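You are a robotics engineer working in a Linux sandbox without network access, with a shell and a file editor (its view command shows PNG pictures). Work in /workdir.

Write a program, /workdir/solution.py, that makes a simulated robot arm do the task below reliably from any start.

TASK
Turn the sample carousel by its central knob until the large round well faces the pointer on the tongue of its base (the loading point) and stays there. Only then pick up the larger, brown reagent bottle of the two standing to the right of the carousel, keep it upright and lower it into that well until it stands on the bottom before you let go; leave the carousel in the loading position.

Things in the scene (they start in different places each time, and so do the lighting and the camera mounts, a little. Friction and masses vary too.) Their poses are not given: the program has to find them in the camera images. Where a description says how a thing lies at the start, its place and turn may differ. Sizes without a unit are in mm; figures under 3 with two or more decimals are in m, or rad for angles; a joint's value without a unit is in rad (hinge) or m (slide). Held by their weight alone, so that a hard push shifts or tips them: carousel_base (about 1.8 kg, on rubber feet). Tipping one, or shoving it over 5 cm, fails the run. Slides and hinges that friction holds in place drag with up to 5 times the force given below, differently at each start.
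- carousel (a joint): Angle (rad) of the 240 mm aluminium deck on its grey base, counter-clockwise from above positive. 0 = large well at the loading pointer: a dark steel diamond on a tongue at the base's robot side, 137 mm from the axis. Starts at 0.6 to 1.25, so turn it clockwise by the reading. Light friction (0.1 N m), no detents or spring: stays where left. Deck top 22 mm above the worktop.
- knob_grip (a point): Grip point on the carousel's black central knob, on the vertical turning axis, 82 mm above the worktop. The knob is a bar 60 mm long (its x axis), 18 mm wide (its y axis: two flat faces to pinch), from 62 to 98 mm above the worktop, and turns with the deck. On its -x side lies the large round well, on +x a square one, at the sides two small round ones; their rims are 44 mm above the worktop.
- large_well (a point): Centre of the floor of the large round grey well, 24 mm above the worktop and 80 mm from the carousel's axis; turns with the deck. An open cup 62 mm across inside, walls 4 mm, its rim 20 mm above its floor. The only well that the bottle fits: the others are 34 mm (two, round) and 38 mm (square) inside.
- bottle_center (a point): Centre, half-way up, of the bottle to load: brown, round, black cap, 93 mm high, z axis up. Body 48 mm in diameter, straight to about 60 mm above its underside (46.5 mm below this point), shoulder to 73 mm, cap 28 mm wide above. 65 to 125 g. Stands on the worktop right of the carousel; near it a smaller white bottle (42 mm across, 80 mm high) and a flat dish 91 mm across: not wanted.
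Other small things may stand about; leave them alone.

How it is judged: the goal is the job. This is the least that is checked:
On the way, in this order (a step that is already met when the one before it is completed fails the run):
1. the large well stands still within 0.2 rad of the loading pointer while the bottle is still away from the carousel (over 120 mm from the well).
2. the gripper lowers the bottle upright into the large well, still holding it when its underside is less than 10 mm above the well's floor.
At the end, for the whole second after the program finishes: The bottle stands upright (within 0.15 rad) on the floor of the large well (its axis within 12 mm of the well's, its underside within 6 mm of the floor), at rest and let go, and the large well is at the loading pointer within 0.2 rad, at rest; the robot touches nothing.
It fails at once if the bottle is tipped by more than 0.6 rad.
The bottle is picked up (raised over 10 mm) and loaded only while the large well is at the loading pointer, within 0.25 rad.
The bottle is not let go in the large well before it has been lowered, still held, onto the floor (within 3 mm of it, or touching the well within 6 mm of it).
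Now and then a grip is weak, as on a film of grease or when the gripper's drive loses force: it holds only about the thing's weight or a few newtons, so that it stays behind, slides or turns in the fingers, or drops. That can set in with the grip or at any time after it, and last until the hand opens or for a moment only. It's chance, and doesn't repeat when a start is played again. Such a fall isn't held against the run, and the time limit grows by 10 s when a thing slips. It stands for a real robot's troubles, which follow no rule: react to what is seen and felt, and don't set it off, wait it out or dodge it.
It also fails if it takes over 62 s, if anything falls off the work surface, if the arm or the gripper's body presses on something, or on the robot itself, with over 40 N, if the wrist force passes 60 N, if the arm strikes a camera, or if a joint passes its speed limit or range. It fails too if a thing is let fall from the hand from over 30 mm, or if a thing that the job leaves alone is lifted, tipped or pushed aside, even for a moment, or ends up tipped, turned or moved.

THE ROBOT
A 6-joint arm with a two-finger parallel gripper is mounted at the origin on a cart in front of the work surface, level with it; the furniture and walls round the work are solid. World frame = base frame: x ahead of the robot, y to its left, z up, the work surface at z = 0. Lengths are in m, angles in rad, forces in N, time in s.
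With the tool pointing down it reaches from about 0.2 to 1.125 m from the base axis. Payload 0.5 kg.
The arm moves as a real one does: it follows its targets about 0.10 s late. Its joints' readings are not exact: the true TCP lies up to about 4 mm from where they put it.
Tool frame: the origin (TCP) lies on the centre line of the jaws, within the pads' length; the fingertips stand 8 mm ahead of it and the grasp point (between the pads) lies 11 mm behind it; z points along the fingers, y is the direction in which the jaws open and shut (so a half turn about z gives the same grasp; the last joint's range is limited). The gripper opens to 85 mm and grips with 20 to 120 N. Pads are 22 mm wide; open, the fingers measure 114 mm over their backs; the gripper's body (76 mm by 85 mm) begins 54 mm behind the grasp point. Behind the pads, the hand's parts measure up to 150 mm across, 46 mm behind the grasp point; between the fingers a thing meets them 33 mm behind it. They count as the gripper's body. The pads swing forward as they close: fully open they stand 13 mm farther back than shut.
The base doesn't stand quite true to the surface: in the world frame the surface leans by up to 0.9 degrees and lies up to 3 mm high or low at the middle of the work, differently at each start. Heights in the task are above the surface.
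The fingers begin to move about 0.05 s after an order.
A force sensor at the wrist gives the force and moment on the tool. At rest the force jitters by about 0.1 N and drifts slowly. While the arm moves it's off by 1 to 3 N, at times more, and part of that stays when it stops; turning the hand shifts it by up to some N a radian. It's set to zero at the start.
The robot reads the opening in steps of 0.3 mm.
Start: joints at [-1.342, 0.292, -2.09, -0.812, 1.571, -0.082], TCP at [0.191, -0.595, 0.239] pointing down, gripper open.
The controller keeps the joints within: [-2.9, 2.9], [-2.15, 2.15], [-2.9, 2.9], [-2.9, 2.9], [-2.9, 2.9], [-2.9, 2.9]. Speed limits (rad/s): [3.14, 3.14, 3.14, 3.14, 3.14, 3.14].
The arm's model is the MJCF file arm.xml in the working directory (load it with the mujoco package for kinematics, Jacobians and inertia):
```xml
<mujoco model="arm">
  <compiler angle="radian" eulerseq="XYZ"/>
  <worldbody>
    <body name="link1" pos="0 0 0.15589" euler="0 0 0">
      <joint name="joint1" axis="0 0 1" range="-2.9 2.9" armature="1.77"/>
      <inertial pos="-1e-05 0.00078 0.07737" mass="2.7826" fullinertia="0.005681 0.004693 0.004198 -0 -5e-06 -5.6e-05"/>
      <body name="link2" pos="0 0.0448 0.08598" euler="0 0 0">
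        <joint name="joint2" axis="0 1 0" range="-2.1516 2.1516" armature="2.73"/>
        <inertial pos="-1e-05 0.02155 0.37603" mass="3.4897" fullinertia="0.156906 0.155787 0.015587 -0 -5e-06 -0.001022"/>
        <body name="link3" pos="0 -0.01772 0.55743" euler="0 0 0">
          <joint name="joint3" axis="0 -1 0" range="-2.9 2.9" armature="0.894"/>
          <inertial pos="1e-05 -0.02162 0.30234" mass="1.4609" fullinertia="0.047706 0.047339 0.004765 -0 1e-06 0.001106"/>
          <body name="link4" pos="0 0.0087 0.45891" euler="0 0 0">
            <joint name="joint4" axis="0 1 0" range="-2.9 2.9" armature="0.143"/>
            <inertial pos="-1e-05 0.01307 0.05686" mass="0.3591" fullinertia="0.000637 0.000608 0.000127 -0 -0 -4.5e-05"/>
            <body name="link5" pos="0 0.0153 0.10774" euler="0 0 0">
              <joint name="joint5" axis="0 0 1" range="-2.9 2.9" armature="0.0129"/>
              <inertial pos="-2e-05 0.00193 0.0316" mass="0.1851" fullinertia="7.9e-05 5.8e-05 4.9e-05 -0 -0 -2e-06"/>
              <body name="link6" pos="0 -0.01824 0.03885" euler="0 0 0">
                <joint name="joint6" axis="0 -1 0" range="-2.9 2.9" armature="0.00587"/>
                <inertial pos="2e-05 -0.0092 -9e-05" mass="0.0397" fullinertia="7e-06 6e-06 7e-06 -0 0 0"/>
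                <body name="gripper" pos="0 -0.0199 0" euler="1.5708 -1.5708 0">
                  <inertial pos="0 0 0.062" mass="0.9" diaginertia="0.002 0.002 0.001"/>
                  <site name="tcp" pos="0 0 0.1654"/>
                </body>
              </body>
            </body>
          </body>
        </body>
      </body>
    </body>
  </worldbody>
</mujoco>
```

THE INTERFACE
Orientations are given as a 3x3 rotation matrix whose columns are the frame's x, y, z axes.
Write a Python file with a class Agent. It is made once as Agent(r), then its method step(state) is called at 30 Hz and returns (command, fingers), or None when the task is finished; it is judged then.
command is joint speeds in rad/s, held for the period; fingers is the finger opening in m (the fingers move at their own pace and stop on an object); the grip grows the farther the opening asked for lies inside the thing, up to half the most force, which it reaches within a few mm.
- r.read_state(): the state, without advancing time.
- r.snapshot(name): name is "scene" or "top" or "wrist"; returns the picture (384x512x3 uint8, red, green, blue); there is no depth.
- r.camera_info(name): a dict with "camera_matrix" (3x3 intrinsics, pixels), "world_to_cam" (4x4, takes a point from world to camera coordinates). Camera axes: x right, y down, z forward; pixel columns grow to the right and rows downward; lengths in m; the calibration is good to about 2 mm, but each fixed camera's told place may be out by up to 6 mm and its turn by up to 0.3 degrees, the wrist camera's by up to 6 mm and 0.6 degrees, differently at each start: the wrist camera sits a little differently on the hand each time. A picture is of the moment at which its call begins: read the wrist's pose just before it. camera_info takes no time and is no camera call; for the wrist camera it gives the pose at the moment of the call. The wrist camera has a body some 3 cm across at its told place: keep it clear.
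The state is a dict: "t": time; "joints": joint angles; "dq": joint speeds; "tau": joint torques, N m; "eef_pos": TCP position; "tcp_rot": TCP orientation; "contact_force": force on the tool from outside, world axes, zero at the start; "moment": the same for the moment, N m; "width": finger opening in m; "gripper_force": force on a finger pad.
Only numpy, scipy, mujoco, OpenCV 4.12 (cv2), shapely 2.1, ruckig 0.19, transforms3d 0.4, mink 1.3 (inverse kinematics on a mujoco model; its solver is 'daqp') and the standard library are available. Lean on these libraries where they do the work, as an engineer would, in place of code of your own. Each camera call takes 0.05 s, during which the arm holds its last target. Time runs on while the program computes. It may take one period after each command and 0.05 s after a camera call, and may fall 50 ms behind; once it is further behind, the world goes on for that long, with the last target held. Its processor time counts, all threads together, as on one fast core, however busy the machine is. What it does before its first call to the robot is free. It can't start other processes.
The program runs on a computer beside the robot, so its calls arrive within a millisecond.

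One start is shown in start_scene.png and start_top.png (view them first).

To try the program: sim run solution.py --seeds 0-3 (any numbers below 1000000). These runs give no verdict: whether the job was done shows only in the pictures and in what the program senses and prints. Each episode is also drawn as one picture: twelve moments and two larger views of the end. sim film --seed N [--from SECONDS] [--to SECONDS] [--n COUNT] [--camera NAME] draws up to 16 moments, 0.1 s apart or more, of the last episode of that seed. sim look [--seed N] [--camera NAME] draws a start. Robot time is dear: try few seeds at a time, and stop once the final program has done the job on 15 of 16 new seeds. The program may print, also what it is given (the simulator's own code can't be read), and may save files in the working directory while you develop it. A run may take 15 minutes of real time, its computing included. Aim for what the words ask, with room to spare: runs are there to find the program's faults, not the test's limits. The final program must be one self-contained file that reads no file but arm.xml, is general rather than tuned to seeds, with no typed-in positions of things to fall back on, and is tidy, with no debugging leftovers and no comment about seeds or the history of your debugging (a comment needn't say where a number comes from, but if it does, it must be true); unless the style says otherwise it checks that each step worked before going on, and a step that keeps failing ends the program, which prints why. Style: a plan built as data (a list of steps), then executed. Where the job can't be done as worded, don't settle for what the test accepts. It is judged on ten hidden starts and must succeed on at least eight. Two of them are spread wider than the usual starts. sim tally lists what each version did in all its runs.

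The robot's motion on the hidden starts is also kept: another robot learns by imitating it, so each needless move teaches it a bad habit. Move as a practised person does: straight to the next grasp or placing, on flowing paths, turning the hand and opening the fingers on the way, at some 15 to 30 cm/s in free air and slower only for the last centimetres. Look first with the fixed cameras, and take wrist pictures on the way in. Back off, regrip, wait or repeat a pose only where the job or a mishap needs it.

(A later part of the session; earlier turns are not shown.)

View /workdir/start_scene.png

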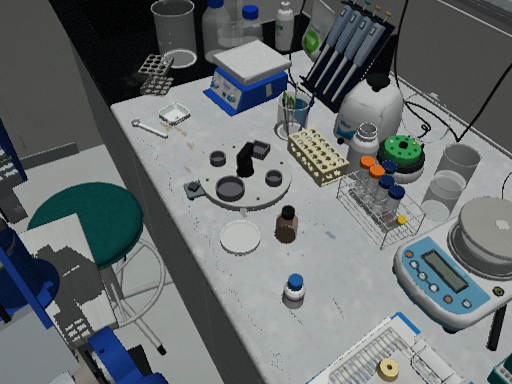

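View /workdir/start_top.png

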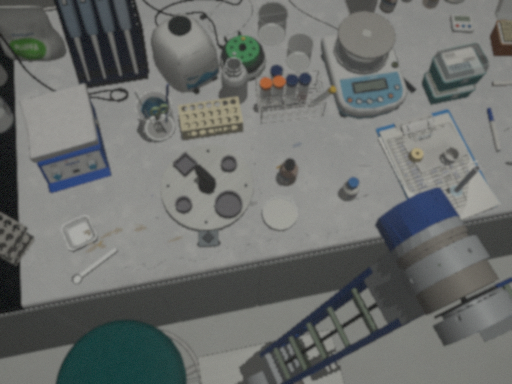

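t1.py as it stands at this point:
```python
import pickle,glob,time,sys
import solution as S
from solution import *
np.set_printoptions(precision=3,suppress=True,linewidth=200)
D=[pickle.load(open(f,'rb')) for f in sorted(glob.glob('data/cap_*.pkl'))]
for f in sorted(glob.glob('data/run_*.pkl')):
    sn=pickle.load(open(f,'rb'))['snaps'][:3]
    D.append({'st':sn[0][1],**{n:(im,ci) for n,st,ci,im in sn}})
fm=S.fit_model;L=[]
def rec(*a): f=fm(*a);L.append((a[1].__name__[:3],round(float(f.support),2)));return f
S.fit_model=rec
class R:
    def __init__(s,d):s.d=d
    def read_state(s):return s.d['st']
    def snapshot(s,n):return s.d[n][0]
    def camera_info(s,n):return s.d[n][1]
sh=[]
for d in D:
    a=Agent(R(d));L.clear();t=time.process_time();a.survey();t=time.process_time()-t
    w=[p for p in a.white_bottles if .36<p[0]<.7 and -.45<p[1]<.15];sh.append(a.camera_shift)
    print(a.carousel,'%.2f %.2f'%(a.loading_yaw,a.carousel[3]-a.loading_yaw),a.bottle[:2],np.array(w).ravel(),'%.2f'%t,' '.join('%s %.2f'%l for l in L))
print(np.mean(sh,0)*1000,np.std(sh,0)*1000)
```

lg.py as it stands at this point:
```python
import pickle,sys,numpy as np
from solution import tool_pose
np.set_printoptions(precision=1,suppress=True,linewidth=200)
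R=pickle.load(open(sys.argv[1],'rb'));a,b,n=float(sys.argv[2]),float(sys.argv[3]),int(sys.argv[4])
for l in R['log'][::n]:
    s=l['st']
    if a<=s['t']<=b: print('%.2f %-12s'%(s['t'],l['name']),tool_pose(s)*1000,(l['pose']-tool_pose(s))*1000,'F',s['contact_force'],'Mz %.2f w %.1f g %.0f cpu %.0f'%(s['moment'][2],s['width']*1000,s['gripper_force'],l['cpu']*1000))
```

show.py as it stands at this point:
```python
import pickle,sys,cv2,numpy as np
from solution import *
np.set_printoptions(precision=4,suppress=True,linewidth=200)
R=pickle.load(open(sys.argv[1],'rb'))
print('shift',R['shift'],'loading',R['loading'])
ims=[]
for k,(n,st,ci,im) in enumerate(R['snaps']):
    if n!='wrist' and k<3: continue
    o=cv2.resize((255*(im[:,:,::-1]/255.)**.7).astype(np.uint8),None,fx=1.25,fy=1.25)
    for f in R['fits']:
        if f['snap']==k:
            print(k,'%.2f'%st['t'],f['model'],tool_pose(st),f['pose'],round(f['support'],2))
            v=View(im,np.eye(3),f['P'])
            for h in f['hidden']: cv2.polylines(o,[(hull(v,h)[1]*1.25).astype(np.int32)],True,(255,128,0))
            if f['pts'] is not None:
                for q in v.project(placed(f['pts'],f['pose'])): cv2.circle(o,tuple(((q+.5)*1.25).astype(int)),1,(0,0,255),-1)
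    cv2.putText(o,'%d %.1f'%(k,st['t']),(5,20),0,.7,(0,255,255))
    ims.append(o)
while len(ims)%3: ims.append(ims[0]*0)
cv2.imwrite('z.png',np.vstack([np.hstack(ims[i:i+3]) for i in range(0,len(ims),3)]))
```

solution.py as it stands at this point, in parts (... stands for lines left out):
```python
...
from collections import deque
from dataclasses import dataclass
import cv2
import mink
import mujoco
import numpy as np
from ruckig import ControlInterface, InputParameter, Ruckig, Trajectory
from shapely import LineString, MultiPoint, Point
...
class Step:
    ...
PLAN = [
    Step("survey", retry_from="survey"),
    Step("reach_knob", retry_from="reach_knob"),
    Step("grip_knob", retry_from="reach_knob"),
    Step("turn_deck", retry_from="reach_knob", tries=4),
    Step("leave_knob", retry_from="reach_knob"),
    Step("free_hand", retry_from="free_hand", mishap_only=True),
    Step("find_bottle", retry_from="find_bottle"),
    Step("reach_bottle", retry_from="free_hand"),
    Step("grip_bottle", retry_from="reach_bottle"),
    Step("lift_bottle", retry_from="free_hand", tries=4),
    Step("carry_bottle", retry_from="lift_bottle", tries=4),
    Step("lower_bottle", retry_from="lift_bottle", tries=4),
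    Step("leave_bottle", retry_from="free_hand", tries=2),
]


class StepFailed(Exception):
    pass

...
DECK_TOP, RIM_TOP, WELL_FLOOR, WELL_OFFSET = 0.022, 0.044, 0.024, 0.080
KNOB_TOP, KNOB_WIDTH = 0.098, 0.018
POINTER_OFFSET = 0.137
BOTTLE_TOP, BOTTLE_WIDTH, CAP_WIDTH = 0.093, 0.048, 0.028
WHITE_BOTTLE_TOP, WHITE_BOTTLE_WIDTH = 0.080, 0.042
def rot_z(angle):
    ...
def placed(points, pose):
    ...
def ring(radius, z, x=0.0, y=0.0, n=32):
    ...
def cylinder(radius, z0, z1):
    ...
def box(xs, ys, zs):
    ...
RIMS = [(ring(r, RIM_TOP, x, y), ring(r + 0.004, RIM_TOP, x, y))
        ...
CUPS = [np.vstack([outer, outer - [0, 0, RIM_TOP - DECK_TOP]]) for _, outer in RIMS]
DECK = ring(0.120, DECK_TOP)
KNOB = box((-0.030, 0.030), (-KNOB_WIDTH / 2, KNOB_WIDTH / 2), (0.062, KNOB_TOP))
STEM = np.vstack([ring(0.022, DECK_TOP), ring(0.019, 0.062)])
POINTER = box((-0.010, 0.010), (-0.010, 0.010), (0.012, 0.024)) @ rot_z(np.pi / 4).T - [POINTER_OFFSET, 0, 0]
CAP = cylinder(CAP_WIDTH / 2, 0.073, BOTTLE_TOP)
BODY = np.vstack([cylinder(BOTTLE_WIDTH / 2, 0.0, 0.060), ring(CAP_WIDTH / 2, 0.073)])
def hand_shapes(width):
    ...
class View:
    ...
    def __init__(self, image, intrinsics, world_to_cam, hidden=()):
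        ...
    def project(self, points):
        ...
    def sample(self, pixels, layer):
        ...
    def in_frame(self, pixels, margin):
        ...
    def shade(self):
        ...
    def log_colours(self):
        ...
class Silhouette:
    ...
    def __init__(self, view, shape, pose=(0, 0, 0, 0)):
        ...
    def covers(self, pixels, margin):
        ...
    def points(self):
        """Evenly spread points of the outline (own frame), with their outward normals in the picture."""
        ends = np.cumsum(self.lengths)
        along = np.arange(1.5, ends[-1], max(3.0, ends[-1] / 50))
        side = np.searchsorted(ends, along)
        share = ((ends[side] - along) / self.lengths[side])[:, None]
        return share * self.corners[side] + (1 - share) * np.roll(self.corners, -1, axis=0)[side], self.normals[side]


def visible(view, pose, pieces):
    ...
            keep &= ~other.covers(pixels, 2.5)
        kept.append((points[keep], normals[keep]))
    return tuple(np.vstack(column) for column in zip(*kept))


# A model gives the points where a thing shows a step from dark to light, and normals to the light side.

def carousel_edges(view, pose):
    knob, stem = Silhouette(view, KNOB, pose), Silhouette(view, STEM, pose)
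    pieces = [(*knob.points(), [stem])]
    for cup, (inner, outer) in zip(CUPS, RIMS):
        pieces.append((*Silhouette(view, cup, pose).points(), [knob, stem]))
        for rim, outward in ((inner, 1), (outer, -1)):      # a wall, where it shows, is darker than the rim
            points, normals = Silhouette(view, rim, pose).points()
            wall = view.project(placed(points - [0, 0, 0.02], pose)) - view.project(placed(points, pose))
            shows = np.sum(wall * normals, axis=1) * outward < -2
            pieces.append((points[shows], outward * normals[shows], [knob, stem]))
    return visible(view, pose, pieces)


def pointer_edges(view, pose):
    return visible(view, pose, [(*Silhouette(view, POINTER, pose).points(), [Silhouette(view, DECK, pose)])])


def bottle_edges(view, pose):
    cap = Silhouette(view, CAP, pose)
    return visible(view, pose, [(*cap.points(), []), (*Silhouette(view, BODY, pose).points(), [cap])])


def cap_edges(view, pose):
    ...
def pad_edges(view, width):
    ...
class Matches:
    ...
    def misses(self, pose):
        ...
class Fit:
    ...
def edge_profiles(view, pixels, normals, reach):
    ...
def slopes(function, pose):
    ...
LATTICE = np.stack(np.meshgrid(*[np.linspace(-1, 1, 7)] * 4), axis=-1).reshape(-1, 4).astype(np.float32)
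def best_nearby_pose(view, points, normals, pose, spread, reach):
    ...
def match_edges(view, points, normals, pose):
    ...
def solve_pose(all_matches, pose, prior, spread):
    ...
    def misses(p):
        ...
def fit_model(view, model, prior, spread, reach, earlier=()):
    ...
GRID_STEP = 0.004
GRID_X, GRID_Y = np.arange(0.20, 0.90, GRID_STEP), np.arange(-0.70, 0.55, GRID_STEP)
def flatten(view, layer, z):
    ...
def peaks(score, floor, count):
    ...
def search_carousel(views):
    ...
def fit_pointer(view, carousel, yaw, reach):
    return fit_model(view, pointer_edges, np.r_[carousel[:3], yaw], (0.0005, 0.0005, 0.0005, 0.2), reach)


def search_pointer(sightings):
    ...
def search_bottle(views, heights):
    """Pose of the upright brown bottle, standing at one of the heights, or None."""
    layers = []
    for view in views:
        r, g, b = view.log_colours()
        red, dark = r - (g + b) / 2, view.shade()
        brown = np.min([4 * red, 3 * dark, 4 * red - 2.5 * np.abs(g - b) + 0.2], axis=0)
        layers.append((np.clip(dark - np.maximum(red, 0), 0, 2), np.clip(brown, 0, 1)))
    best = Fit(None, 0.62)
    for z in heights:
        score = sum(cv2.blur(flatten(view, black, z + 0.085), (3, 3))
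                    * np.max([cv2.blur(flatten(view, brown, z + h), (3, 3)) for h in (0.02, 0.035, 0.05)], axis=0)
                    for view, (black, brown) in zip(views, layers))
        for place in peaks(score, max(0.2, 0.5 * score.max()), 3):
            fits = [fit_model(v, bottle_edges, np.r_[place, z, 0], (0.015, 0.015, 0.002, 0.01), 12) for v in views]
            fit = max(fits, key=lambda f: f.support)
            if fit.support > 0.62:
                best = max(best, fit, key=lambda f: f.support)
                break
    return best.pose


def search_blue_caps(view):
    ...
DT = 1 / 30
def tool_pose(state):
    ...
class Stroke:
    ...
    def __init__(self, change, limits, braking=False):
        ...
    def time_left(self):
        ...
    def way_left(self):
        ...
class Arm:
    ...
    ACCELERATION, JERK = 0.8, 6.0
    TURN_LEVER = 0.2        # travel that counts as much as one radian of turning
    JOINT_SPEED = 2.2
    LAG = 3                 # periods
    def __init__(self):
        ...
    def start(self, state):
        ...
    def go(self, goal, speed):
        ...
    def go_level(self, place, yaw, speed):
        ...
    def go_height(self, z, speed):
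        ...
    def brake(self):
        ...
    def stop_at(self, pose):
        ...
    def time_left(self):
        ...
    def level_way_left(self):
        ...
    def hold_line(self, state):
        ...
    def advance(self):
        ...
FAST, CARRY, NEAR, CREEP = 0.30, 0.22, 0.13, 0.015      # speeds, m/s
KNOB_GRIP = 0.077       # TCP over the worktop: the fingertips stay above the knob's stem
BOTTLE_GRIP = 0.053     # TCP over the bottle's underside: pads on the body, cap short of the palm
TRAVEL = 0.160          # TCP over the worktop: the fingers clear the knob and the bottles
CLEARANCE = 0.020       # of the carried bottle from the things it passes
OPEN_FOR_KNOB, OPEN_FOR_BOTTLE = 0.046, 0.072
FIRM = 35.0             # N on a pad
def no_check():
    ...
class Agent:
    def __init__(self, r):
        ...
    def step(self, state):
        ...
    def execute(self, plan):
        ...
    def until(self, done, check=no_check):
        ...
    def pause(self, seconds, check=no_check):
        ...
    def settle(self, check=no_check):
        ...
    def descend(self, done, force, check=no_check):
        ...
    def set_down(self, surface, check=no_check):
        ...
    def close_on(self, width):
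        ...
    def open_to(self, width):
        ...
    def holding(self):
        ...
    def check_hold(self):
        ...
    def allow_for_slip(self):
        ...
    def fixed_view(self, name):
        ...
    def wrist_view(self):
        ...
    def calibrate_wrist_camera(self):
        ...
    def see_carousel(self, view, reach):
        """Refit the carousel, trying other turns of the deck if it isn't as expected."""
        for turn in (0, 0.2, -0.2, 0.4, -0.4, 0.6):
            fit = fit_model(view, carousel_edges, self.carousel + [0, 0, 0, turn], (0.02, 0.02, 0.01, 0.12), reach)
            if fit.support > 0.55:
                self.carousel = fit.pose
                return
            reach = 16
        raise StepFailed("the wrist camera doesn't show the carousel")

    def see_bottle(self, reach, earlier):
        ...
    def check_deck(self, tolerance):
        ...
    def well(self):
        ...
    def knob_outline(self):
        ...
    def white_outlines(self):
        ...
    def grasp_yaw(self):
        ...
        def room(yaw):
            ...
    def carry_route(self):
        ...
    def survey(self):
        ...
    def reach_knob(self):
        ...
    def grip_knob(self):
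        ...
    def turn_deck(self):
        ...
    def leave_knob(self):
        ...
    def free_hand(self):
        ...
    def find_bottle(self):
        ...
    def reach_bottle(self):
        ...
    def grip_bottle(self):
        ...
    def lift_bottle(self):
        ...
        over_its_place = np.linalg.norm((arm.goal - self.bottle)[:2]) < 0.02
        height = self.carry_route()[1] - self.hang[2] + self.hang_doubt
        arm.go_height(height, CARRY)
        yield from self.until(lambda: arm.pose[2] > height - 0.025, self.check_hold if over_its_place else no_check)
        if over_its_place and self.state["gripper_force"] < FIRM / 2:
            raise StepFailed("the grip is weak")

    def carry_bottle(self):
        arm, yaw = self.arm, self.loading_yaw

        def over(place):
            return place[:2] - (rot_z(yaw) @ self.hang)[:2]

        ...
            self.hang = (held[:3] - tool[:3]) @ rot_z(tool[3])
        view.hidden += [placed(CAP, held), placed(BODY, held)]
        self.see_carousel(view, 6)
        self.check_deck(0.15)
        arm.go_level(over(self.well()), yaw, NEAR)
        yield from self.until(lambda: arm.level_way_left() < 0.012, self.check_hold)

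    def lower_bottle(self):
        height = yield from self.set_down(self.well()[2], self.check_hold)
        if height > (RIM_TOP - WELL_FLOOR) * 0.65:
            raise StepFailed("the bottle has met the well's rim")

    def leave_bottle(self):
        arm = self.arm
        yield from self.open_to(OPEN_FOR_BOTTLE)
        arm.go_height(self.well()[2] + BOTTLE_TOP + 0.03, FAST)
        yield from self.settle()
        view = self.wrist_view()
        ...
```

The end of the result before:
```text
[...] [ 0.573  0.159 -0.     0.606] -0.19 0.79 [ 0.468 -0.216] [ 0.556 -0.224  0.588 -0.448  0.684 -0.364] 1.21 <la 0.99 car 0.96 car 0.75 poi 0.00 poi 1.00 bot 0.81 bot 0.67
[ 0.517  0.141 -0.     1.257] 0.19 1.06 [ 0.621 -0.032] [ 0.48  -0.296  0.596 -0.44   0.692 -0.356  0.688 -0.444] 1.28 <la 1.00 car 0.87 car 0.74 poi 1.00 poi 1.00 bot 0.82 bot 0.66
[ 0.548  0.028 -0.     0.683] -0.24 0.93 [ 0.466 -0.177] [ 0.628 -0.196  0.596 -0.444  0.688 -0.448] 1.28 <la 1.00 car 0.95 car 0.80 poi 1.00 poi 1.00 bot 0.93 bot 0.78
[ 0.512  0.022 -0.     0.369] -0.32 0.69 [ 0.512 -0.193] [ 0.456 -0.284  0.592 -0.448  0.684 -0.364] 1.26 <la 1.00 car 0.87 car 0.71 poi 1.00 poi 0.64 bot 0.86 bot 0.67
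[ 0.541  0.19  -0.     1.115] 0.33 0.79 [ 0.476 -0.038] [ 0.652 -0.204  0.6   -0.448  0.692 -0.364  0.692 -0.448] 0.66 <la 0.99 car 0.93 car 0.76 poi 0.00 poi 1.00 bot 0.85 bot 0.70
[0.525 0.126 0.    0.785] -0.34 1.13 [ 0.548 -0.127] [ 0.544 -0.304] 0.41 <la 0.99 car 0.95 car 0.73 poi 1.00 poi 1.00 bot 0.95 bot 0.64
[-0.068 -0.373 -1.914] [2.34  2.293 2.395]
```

```bash
cd /workdir; sed -i 's|along = np.arange(1.5, ends\[-1\], max(3.0, ends\[-1\] / 50))|count = int(np.clip(ends[-1] / 3, 24, 50))\n        along = (np.arange(count) + 0.5) * ends[-1] / count|' solution.py; OPENBLAS_NUM_THREADS=1 python t1.py | cut -c1-50,100- | tail -8; mkdir -p old; mv data/run_* old/; cat solution.py devtail.py > dev.py; sim run dev.py --seeds 2,3,9,11
cat > summ.py <<'E'
import pickle,sys,glob,numpy as np
from solution import tool_pose
np.set_printoptions(precision=1,suppress=True,linewidth=250)
for fn in sys.argv[1:]:
    R=pickle.load(open(fn,'rb'));L=R['log']
    print(fn,'shift',R['shift']*1000,'load %.2f'%R['loading'],'cpu',np.sort([l['cpu'] for l in L])[::-1][:4]*1000)
    for m in ('carousel_edges','bottle_edges','cap_edges','pointer_edges'):
        print('   ',m[:3],' '.join('%s%.2f'%(f['pose']*1000 if m!='pointer_edges' else f['pose'][3:]*1000,f['support']) for f in R['fits'] if f['model']==m and f['snap']>2))
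    for a,b in zip(L,L[1:]):
        if a['name']!=b['name'] and b['name'] in('turn_deck','lift_bottle','leave_bottle'): print('    ',b['name'],'%.1f'%b['st']['t'],tool_pose(b['st'])*1000,'w %.1f'%(b['st']['width']*1000),end='')
    h=[l['st'] for l in L if l['name'] in('lift_bottle','carry_bottle','lower_bottle','turn_deck')]
    print(' min grip %.0f'%min(s['gripper_force'] for s in h))
E
python summ.py data/run_*
```

```text
[ 0.527  0.14  -0.     1.367] 0.20 1.16 [ 0.578 -0 0.692 -0.388] 0.29 <la 0.99 car 0.94 car 0.76 poi 1.00 poi 1.00 bot 0.98 bot 0.63
[0.573 0.16  0.    0.604] -0.18 0.79 [ 0.468 -0.2170 <la 0.99 car 0.93 car 0.78 poi 1.00 poi 1.00 bot 0.80 bot 0.60
[ 0.517  0.141 -0.     1.257] 0.19 1.06 [ 0.621 -0 0.688 -0.444] 0.75 <la 1.00 car 0.90 car 0.77 poi 1.00 poi 1.00 bot 0.80 bot 0.49
[ 0.549  0.028 -0.     0.682] -0.24 0.92 [ 0.466 -] 0.87 <la 1.00 car 0.96 car 0.79 poi 1.00 poi 0.95 bot 0.98 bot 0.79
[ 0.512  0.022 -0.     0.371] -0.32 0.69 [ 0.512 -] 0.39 <la 1.00 car 0.84 car 0.71 poi 1.00 poi 0.71 bot 0.83 bot 0.67
[ 0.541  0.19  -0.     1.113] 0.32 0.79 [ 0.476 -0 0.692 -0.448] 0.36 <la 0.99 car 0.94 car 0.77 poi 1.00 poi 1.00 bot 0.77 bot 0.63
[0.525 0.126 0.    0.784] -0.34 1.12 [ 0.548 -0.124 poi 1.00 poi 1.00 bot 0.94 bot 0.60
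[-0.068 -0.373 -1.914] [2.34  2.293 2.395]
seed 2: ran (16.27 s, 0.17 s of it while the program computed)
  peaks (forces smoothed over 0.04 s; joint_speed as a share of its limit): {'wrist_N': 12.57, 'joint_speed': 0.33}
  printed:
    14.9 s: the bottle stands in the large well, at the loading point.
    data/run_1799224515721.pkl
seed 3: ran (16.15 s, 0.18 s of it while the program computed)
  peaks (forces smoothed over 0.04 s; joint_speed as a share of its limit): {'wrist_N': 10.36, 'joint_speed': 0.33}
  printed:
    14.8 s: the bottle stands in the large well, at the loading point.
    data/run_1799224509749.pkl
seed 9: ran (13.96 s, 0.06 s of it while the program computed)
  peaks (forces smoothed over 0.04 s; joint_speed as a share of its limit): {'wrist_N': 12.37, 'joint_speed': 0.34}
  printed:
    12.6 s: the bottle stands in the large well, at the loading point.
    data/run_1799224522891.pkl
seed 11: ran (13.33 s, 0.1 s of it while the program computed)
  peaks (forces smoothed over 0.04 s; joint_speed as a share of its limit): {'wrist_N': 13.55, 'joint_speed': 0.33}
  printed:
    12.0 s: the bottle stands in the large well, at the loading point.
    data/run_1799224512468.pkl
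seed 2 drawn, picture: /workdir/pics/film_18_2.png
seed 3 drawn, picture: /workdir/pics/film_18_3.png
seed 9 drawn, picture: /workdir/pics/film_18_9.png
seed 11 drawn, picture: /workdir/pics/film_18_11.png
4 run
data/run_1799224509749.pkl shift [ 1.6  0.1 -4. ] load 0.06 cpu [843.2  64.4  59.5  56.3]
    car [528.3 162.3  -5.3 722.2]0.92 [529.  161.5  -4.9 722. ]0.96 [528.8 162.4  -4.6  67.9]0.92 [528.5 162.9  -5.4  67.4]0.86 [528.6 162.6  -5.5  67.3]0.92
    bot [ 405.5 -355.4   -3.3    0.1]0.73 [ 404.2 -356.3  -10.9    0. ]0.80
    cap [443.9 117.7  67.2  -0. ]1.00 [448.4 158.4  14.7   0.1]0.98
    poi [61.5]0.95
     turn_deck 4.6 [528.1 161.2  73.8 724.6] w 17.2     lift_bottle 9.8 [ 403.7 -355.7   43.4   61.6] w 45.0     leave_bottle 13.8 [447.6 157.8  70.8  61.5] w 45.0 min grip 60
data/run_1799224512468.pkl shift [-3.6  1.4  0.2] load -0.32 cpu [499.3 113.4  60.4  55. ]
    car [517.5  28.8 -10.7 376.3]0.48 [517.4  25.1  -7.7 364.8]0.56 [517.3  24.2  -8.5 367.1]0.89 [ 517.4   24.7   -4.4 -301.6]0.78 [ 516.9   26.2  -10.8 -304.9]0.63 [ 517.1   24.    -7.1 -301.5]0.87
    bot [ 513.7 -197.3   -6.9    0.1]0.56 [ 514.4 -190.1   -9.6    0.1]0.66
    cap [431.9   8.6  64.5  -0. ]1.00 [438.7  50.7  11.5  -0. ]1.00
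    poi [-330.5]0.75
     turn_deck 4.1 [516.2  25.3  71.  371. ] w 17.2     lift_bottle 8.2 [ 514.7 -188.1   44.6 -317.7] w 45.3     leave_bottle 11.0 [ 438.8   50.8   67.7 -316.2] w 45.3 min grip 59
data/run_1799224515721.pkl shift [-3.3  0.6 -1.1] load -0.28 cpu [1177.1   99.    65.1   62.2]
    car [565.3 172.1  -3.2 705.6]0.79 [565.2 170.9  -2.9 703.2]0.93 [ 564.6  171.5   -1.1 -280.3]0.87 [ 564.5  171.5   -2.7 -280.4]0.78 [ 564.5  170.7   -2.  -279.9]0.90
    bot [ 578.7 -243.7   -9.2    0. ]0.69 [ 580.3 -241.4   -8.3   -0. ]0.56
    cap [476.8 153.4 107.2  -0. ]1.00 [486.2 193.3  18.1   0. ]0.96
    poi [-283.8]1.00
     turn_deck 4.7 [564.2 170.7  74.9 706.3] w 17.2     lift_bottle 9.8 [ 581.  -240.    45.2 -283.7] w 45.3     leave_bottle 13.9 [ 487.5  193.9   74.1 -281.6] w 45.3 min grip 60
data/run_1799224522891.pkl shift [ 1.1  2.2 -2.6] load 0.20 cpu [642.1  65.2  65.   60. ]
    car [ 512.4  139.5   -5.4 1266.8]0.83 [ 512.4  138.1   -4.9 1265.1]0.93 [510.7 138.   -3.6 209.8]0.90 [510.4 139.   -4.9 209.3]0.82 [510.9 138.1  -4.4 210.6]0.93
    bot [620.1 -42.4 -11.5  -0. ]0.88 [620.5 -38.6  -6.6  -0. ]0.64
    cap [447.1  82.5  62.6   0. ]0.96 [429.2 122.7  17.2  -0. ]1.00
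    poi [201.1]1.00
     turn_deck 4.4 [ 511.6  138.5   74.2 1267.6] w 17.2     lift_bottle 8.9 [620.6 -36.9  46.9 201.3] w 44.8     leave_bottle 11.6 [431.6 123.   75.8 202.1] w 44.5 min grip 11
```

```bash
cd /workdir; python lg.py data/run_1799224522891.pkl 8.6 12 2 | cut -c1-140; python show.py data/run_1799224512468.pkl >/dev/null
```

View /workdir/z.png

```text
8.66 grip_bottle  [619.5 -37.5  47.1 200.5] [ 1.  -1.1 -0.7  0.6] F [-1.5  3.7 -1.1] Mz -0.04 w 70.5 g 0 cpu 1
8.72 grip_bottle  [619.6 -37.3  46.1 200.7] [ 0.9 -1.3  0.3  0.3] F [-1.7  3.7 -0.4] Mz -0.04 w 61.4 g 0 cpu 0
8.79 grip_bottle  [619.9 -37.1  46.3 201. ] [ 0.7 -1.5  0.1  0. ] F [-1.7  3.4  0. ] Mz -0.05 w 51.7 g 0 cpu 0
8.86 grip_bottle  [620.7 -36.9  46.8 201.3] [-0.2 -1.7 -0.4 -0.2] F [-1.5  3.4  8.3] Mz -0.05 w 44.8 g 63 cpu 0
8.93 lift_bottle  [620.6 -36.9  46.8 201.3] [-0.1 -1.7 -0.2 -0.3] F [-1.4  3.   4.1] Mz -0.05 w 44.8 g 62 cpu 0
8.99 lift_bottle  [620.7 -36.9  46.9 201.3] [-0.2 -1.7  1.9 -0.3] F [-1.2  3.   4.2] Mz -0.03 w 44.8 g 62 cpu 0
9.06 lift_bottle  [620.5 -36.9  46.8 201.3] [-0.  -1.8  7.3 -0.3] F [-1.6  3.5  3.1] Mz -0.02 w 44.8 g 61 cpu 0
9.12 lift_bottle  [618.9 -36.6  46.4 201.3] [ 1.7 -2.  16.6 -0.3] F [-1.8  3.3 -1.8] Mz -0.03 w 46.1 g 14 cpu 1
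9.19 lift_bottle  [617.5 -36.5  50.1 201.3] [ 3.  -2.2 24.5 -0.3] F [-1.8  3.7 -2.4] Mz -0.04 w 46.1 g 12 cpu 0
9.26 lift_bottle  [617.  -36.4  58.9 201.4] [ 3.6 -2.3 28.3 -0.3] F [-1.8  3.3 -2.4] Mz -0.03 w 44.5 g 67 cpu 1
9.32 carry_bottle [616.3 -36.3  70.3 201.3] [ 4.2 -2.4 28.7 -0.3] F [-2.3  3.4 -2.4] Mz -0.04 w 44.5 g 64 cpu 8
9.39 carry_bottle [616.4 -36.3  83.  201.3] [ 3.2 -1.8 25.3 -0.3] F [-1.8  3.6 -1.2] Mz -0.04 w 44.5 g 64 cpu 1
9.46 carry_bottle [616.8 -36.4  95.1 201.3] [-0.3 -0.  19.  -0.3] F [-1.9  3.1 -1. ] Mz -0.05 w 44.5 g 64 cpu 2
9.53 carry_bottle [616.4 -36.3 104.9 201.3] [-6.1  3.4 11.6 -0.3] F [-2.5  3.1 -1.1] Mz -0.03 w 44.5 g 64 cpu 0
9.59 carry_bottle [616.5 -35.7 113.1 201.6] [-15.5   8.    3.8  -0.5] F [-1.1  2.7 -0.1] Mz -0.04 w 44.5 g 64 cpu 0
9.66 carry_bottle [611.8 -32.8 117.1 200.4] [-22.5  11.7  -0.2   0.7] F [-0.4  2.7 -0.1] Mz -0.04 w 44.5 g 64 cpu 2
9.72 carry_bottle [601.5 -27.4 117.4 199.9] [-24.9  13.6  -0.6   1.2] F [-1.4  3.2 -0.7] Mz -0.04 w 44.5 g 64 cpu 0
9.79 carry_bottle [589.1 -20.8 117.  199.8] [-25.3  14.1  -0.1   1.2] F [-1.6  2.9 -0.7] Mz -0.04 w 44.5 g 64 cpu 2
9.86 carry_bottle [576.1 -13.6 116.7 200. ] [-25.   14.1   0.2   1. ] F [-1.3  2.3 -0.1] Mz -0.04 w 44.5 g 64 cpu 0
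9.93 carry_bottle [563.2  -6.3 116.6 200.2] [-24.9  14.    0.3   0.9] F [-1.9  3.5 -0.7] Mz -0.03 w 44.5 g 64 cpu 0
9.99 carry_bottle [550.4   1.  116.6 200.2] [-24.9  14.    0.3   0.8] F [-1.7  3.4 -1.2] Mz -0.04 w 44.5 g 64 cpu 0
10.06 carry_bottle [537.7   8.3 116.6 200.3] [-24.9  13.9   0.2   0.8] F [-1.9  3.7 -0.5] Mz -0.05 w 44.5 g 64 cpu 0
10.12 carry_bottle [524.9  15.5 116.7 200.3] [-24.9  13.9   0.2   0.7] F [-2.1  3.5 -0.8] Mz -0.04 w 44.5 g 64 cpu 0
10.19 carry_bottle [512.2  22.7 116.7 200.3] [-24.9  13.8   0.1   0.8] F [-1.9  3.3 -1.2] Mz -0.04 w 44.5 g 64 cpu 1
10.26 carry_bottle [499.4  30.  116.7 200.2] [-24.1  13.6   0.1   0.8] F [-1.5  3.7 -1.1] Mz -0.04 w 44.5 g 64 cpu 1
10.32 carry_bottle [486.8  37.1 116.7 200.3] [-21.6  13.7   0.1   0.8] F [-1.1  3.3 -1.5] Mz -0.04 w 44.5 g 64 cpu 2
10.39 carry_bottle [475.1  44.2 116.7 200.1] [-18.   15.3   0.2   0.9] F [-1.6  3.4 -1.3] Mz -0.04 w 44.5 g 64 cpu 1
10.46 carry_bottle [465.1  51.8 116.7 199.6] [-14.1  18.    0.1   1.4] F [-2.   3.3 -1.3] Mz -0.04 w 44.5 g 64 cpu 2
10.53 carry_bottle [457.3  60.8 116.9 199.2] [-10.9  20.5  -0.    1.8] F [-2.1  2.7 -1.2] Mz -0.03 w 44.5 g 64 cpu 0
10.59 carry_bottle [451.3  71.2 117.  199.2] [-8.9 22.1 -0.1  1.9] F [-2.4  2.9 -1. ] Mz -0.04 w 44.5 g 64 cpu 0
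10.66 carry_bottle [446.7  82.7 117.1 199.3] [-8.1 21.9 -0.2  1.7] F [-1.7  3.  -1.8] Mz -0.04 w 44.5 g 64 cpu 65
10.78 carry_bottle [441.3  98.7 117.2 201.6] [-6.2 15.1 -0.3 -0.6] F [-2.2  2.6 -1.1] Mz -0.03 w 44.5 g 64 cpu 4
10.84 lower_bottle [439.1 106.5 117.4 200.3] [-6.4 13.4 -0.8  0.8] F [-1.4  3.  -0.7] Mz -0.03 w 44.5 g 64 cpu 0
10.91 lower_bottle [436.1 114.5 117.4 201. ] [-4.2  7.7 -2.9  0.1] F [-1.4  3.2 -0.9] Mz -0.04 w 44.5 g 64 cpu 0
10.97 lower_bottle [434.  120.1 117.4 202.2] [-2.2  2.5 -8.2 -1.2] F [-2.2  4.  -0.8] Mz -0.03 w 44.5 g 64 cpu 0
11.04 lower_bottle [434.  122.9 117.5 202.8] [ -2.3  -0.3 -16.1  -1.8] F [-1.9  3.9 -0.4] Mz -0.03 w 44.5 g 64 cpu 0
11.11 lower_bottle [434.6 123.6 113.5 202.5] [ -2.8  -1.  -20.7  -1.5] F [-1.6  4.1  0.4] Mz -0.03 w 44.5 g 64 cpu 0
11.18 lower_bottle [434.3 123.5 106.  202.1] [ -2.6  -0.9 -21.2  -1. ] F [-1.6  3.6 -0.2] Mz -0.05 w 44.5 g 64 cpu 1
11.24 lower_bottle [433.6 123.3  97.4 202.1] [ -1.8  -0.8 -18.1  -1. ] F [-1.3  3.1 -1.3] Mz -0.04 w 44.5 g 64 cpu 1
11.31 lower_bottle [432.7 123.2  89.4 202.1] [ -0.9  -0.6 -12.7  -1.1] F [-1.8  3.3 -1.6] Mz -0.05 w 44.5 g 64 cpu 2
11.38 lower_bottle [431.8 123.1  83.6 202.1] [-0.1 -0.5 -8.3 -1. ] F [-1.7  2.8 -1.5] Mz -0.04 w 44.5 g 64 cpu 0
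11.44 lower_bottle [431.3 123.   80.1 202.1] [ 0.4 -0.4 -5.8 -1. ] F [-1.9  3.4 -1. ] Mz -0.04 w 44.5 g 64 cpu 0
11.51 lower_bottle [431.2 123.   78.1 202.1] [ 0.6 -0.4 -4.8 -1. ] F [-1.7  3.2 -1. ] Mz -0.04 w 44.5 g 64 cpu 0
11.57 lower_bottle [431.2 123.   76.7 202.1] [ 0.5 -0.4 -4.3 -1. ] F [-1.8  3.  -0.9] Mz -0.04 w 44.5 g 64 cpu 0
11.64 leave_bottle [431.6 123.   75.8 202.1] [ 0.2 -0.4  0.  -1.1] F [-5.5  2.9 10.6] Mz -0.04 w 44.5 g 65 cpu 1
11.71 leave_bottle [432.  123.1  75.6 202.1] [-0.3 -0.5  0.2 -1.1] F [-1.6  3.6  0.7] Mz -0.03 w 45.8 g 18 cpu 0
11.78 leave_bottle [430.6 122.9  74.5 202.1] [ 1.1 -0.3  1.3 -1. ] F [-2.   3.  -0.8] Mz -0.05 w 55.2 g 0 cpu 0
11.84 leave_bottle [429.9 122.8  74.1 202.7] [ 1.8 -0.2  2.8 -1.6] F [-2.   3.5 -0.3] Mz -0.04 w 64.9 g 0 cpu 2
11.91 leave_bottle [429.4 122.7  73.8 202.8] [ 2.3 -0.1  6.6 -1.8] F [-1.8  3.2 -0.3] Mz -0.03 w 71.8 g 0 cpu 0
11.97 leave_bottle [428.6 122.5  74.9 202.9] [ 3.1  0.1 12.7 -1.8] F [-1.9  3.3 -0.7] Mz -0.03 w 72.1 g 0 cpu 0
Traceback (most recent call last):
  File "/workdir/show.py", line 14, in <module>
    for h in f['hidden']: cv2.polylines(o,[(hull(v,h)[1]*1.25).astype(np.int32)],True,(255,128,0))
                                            ^^^^
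NameError: name 'hull' is not defined
```

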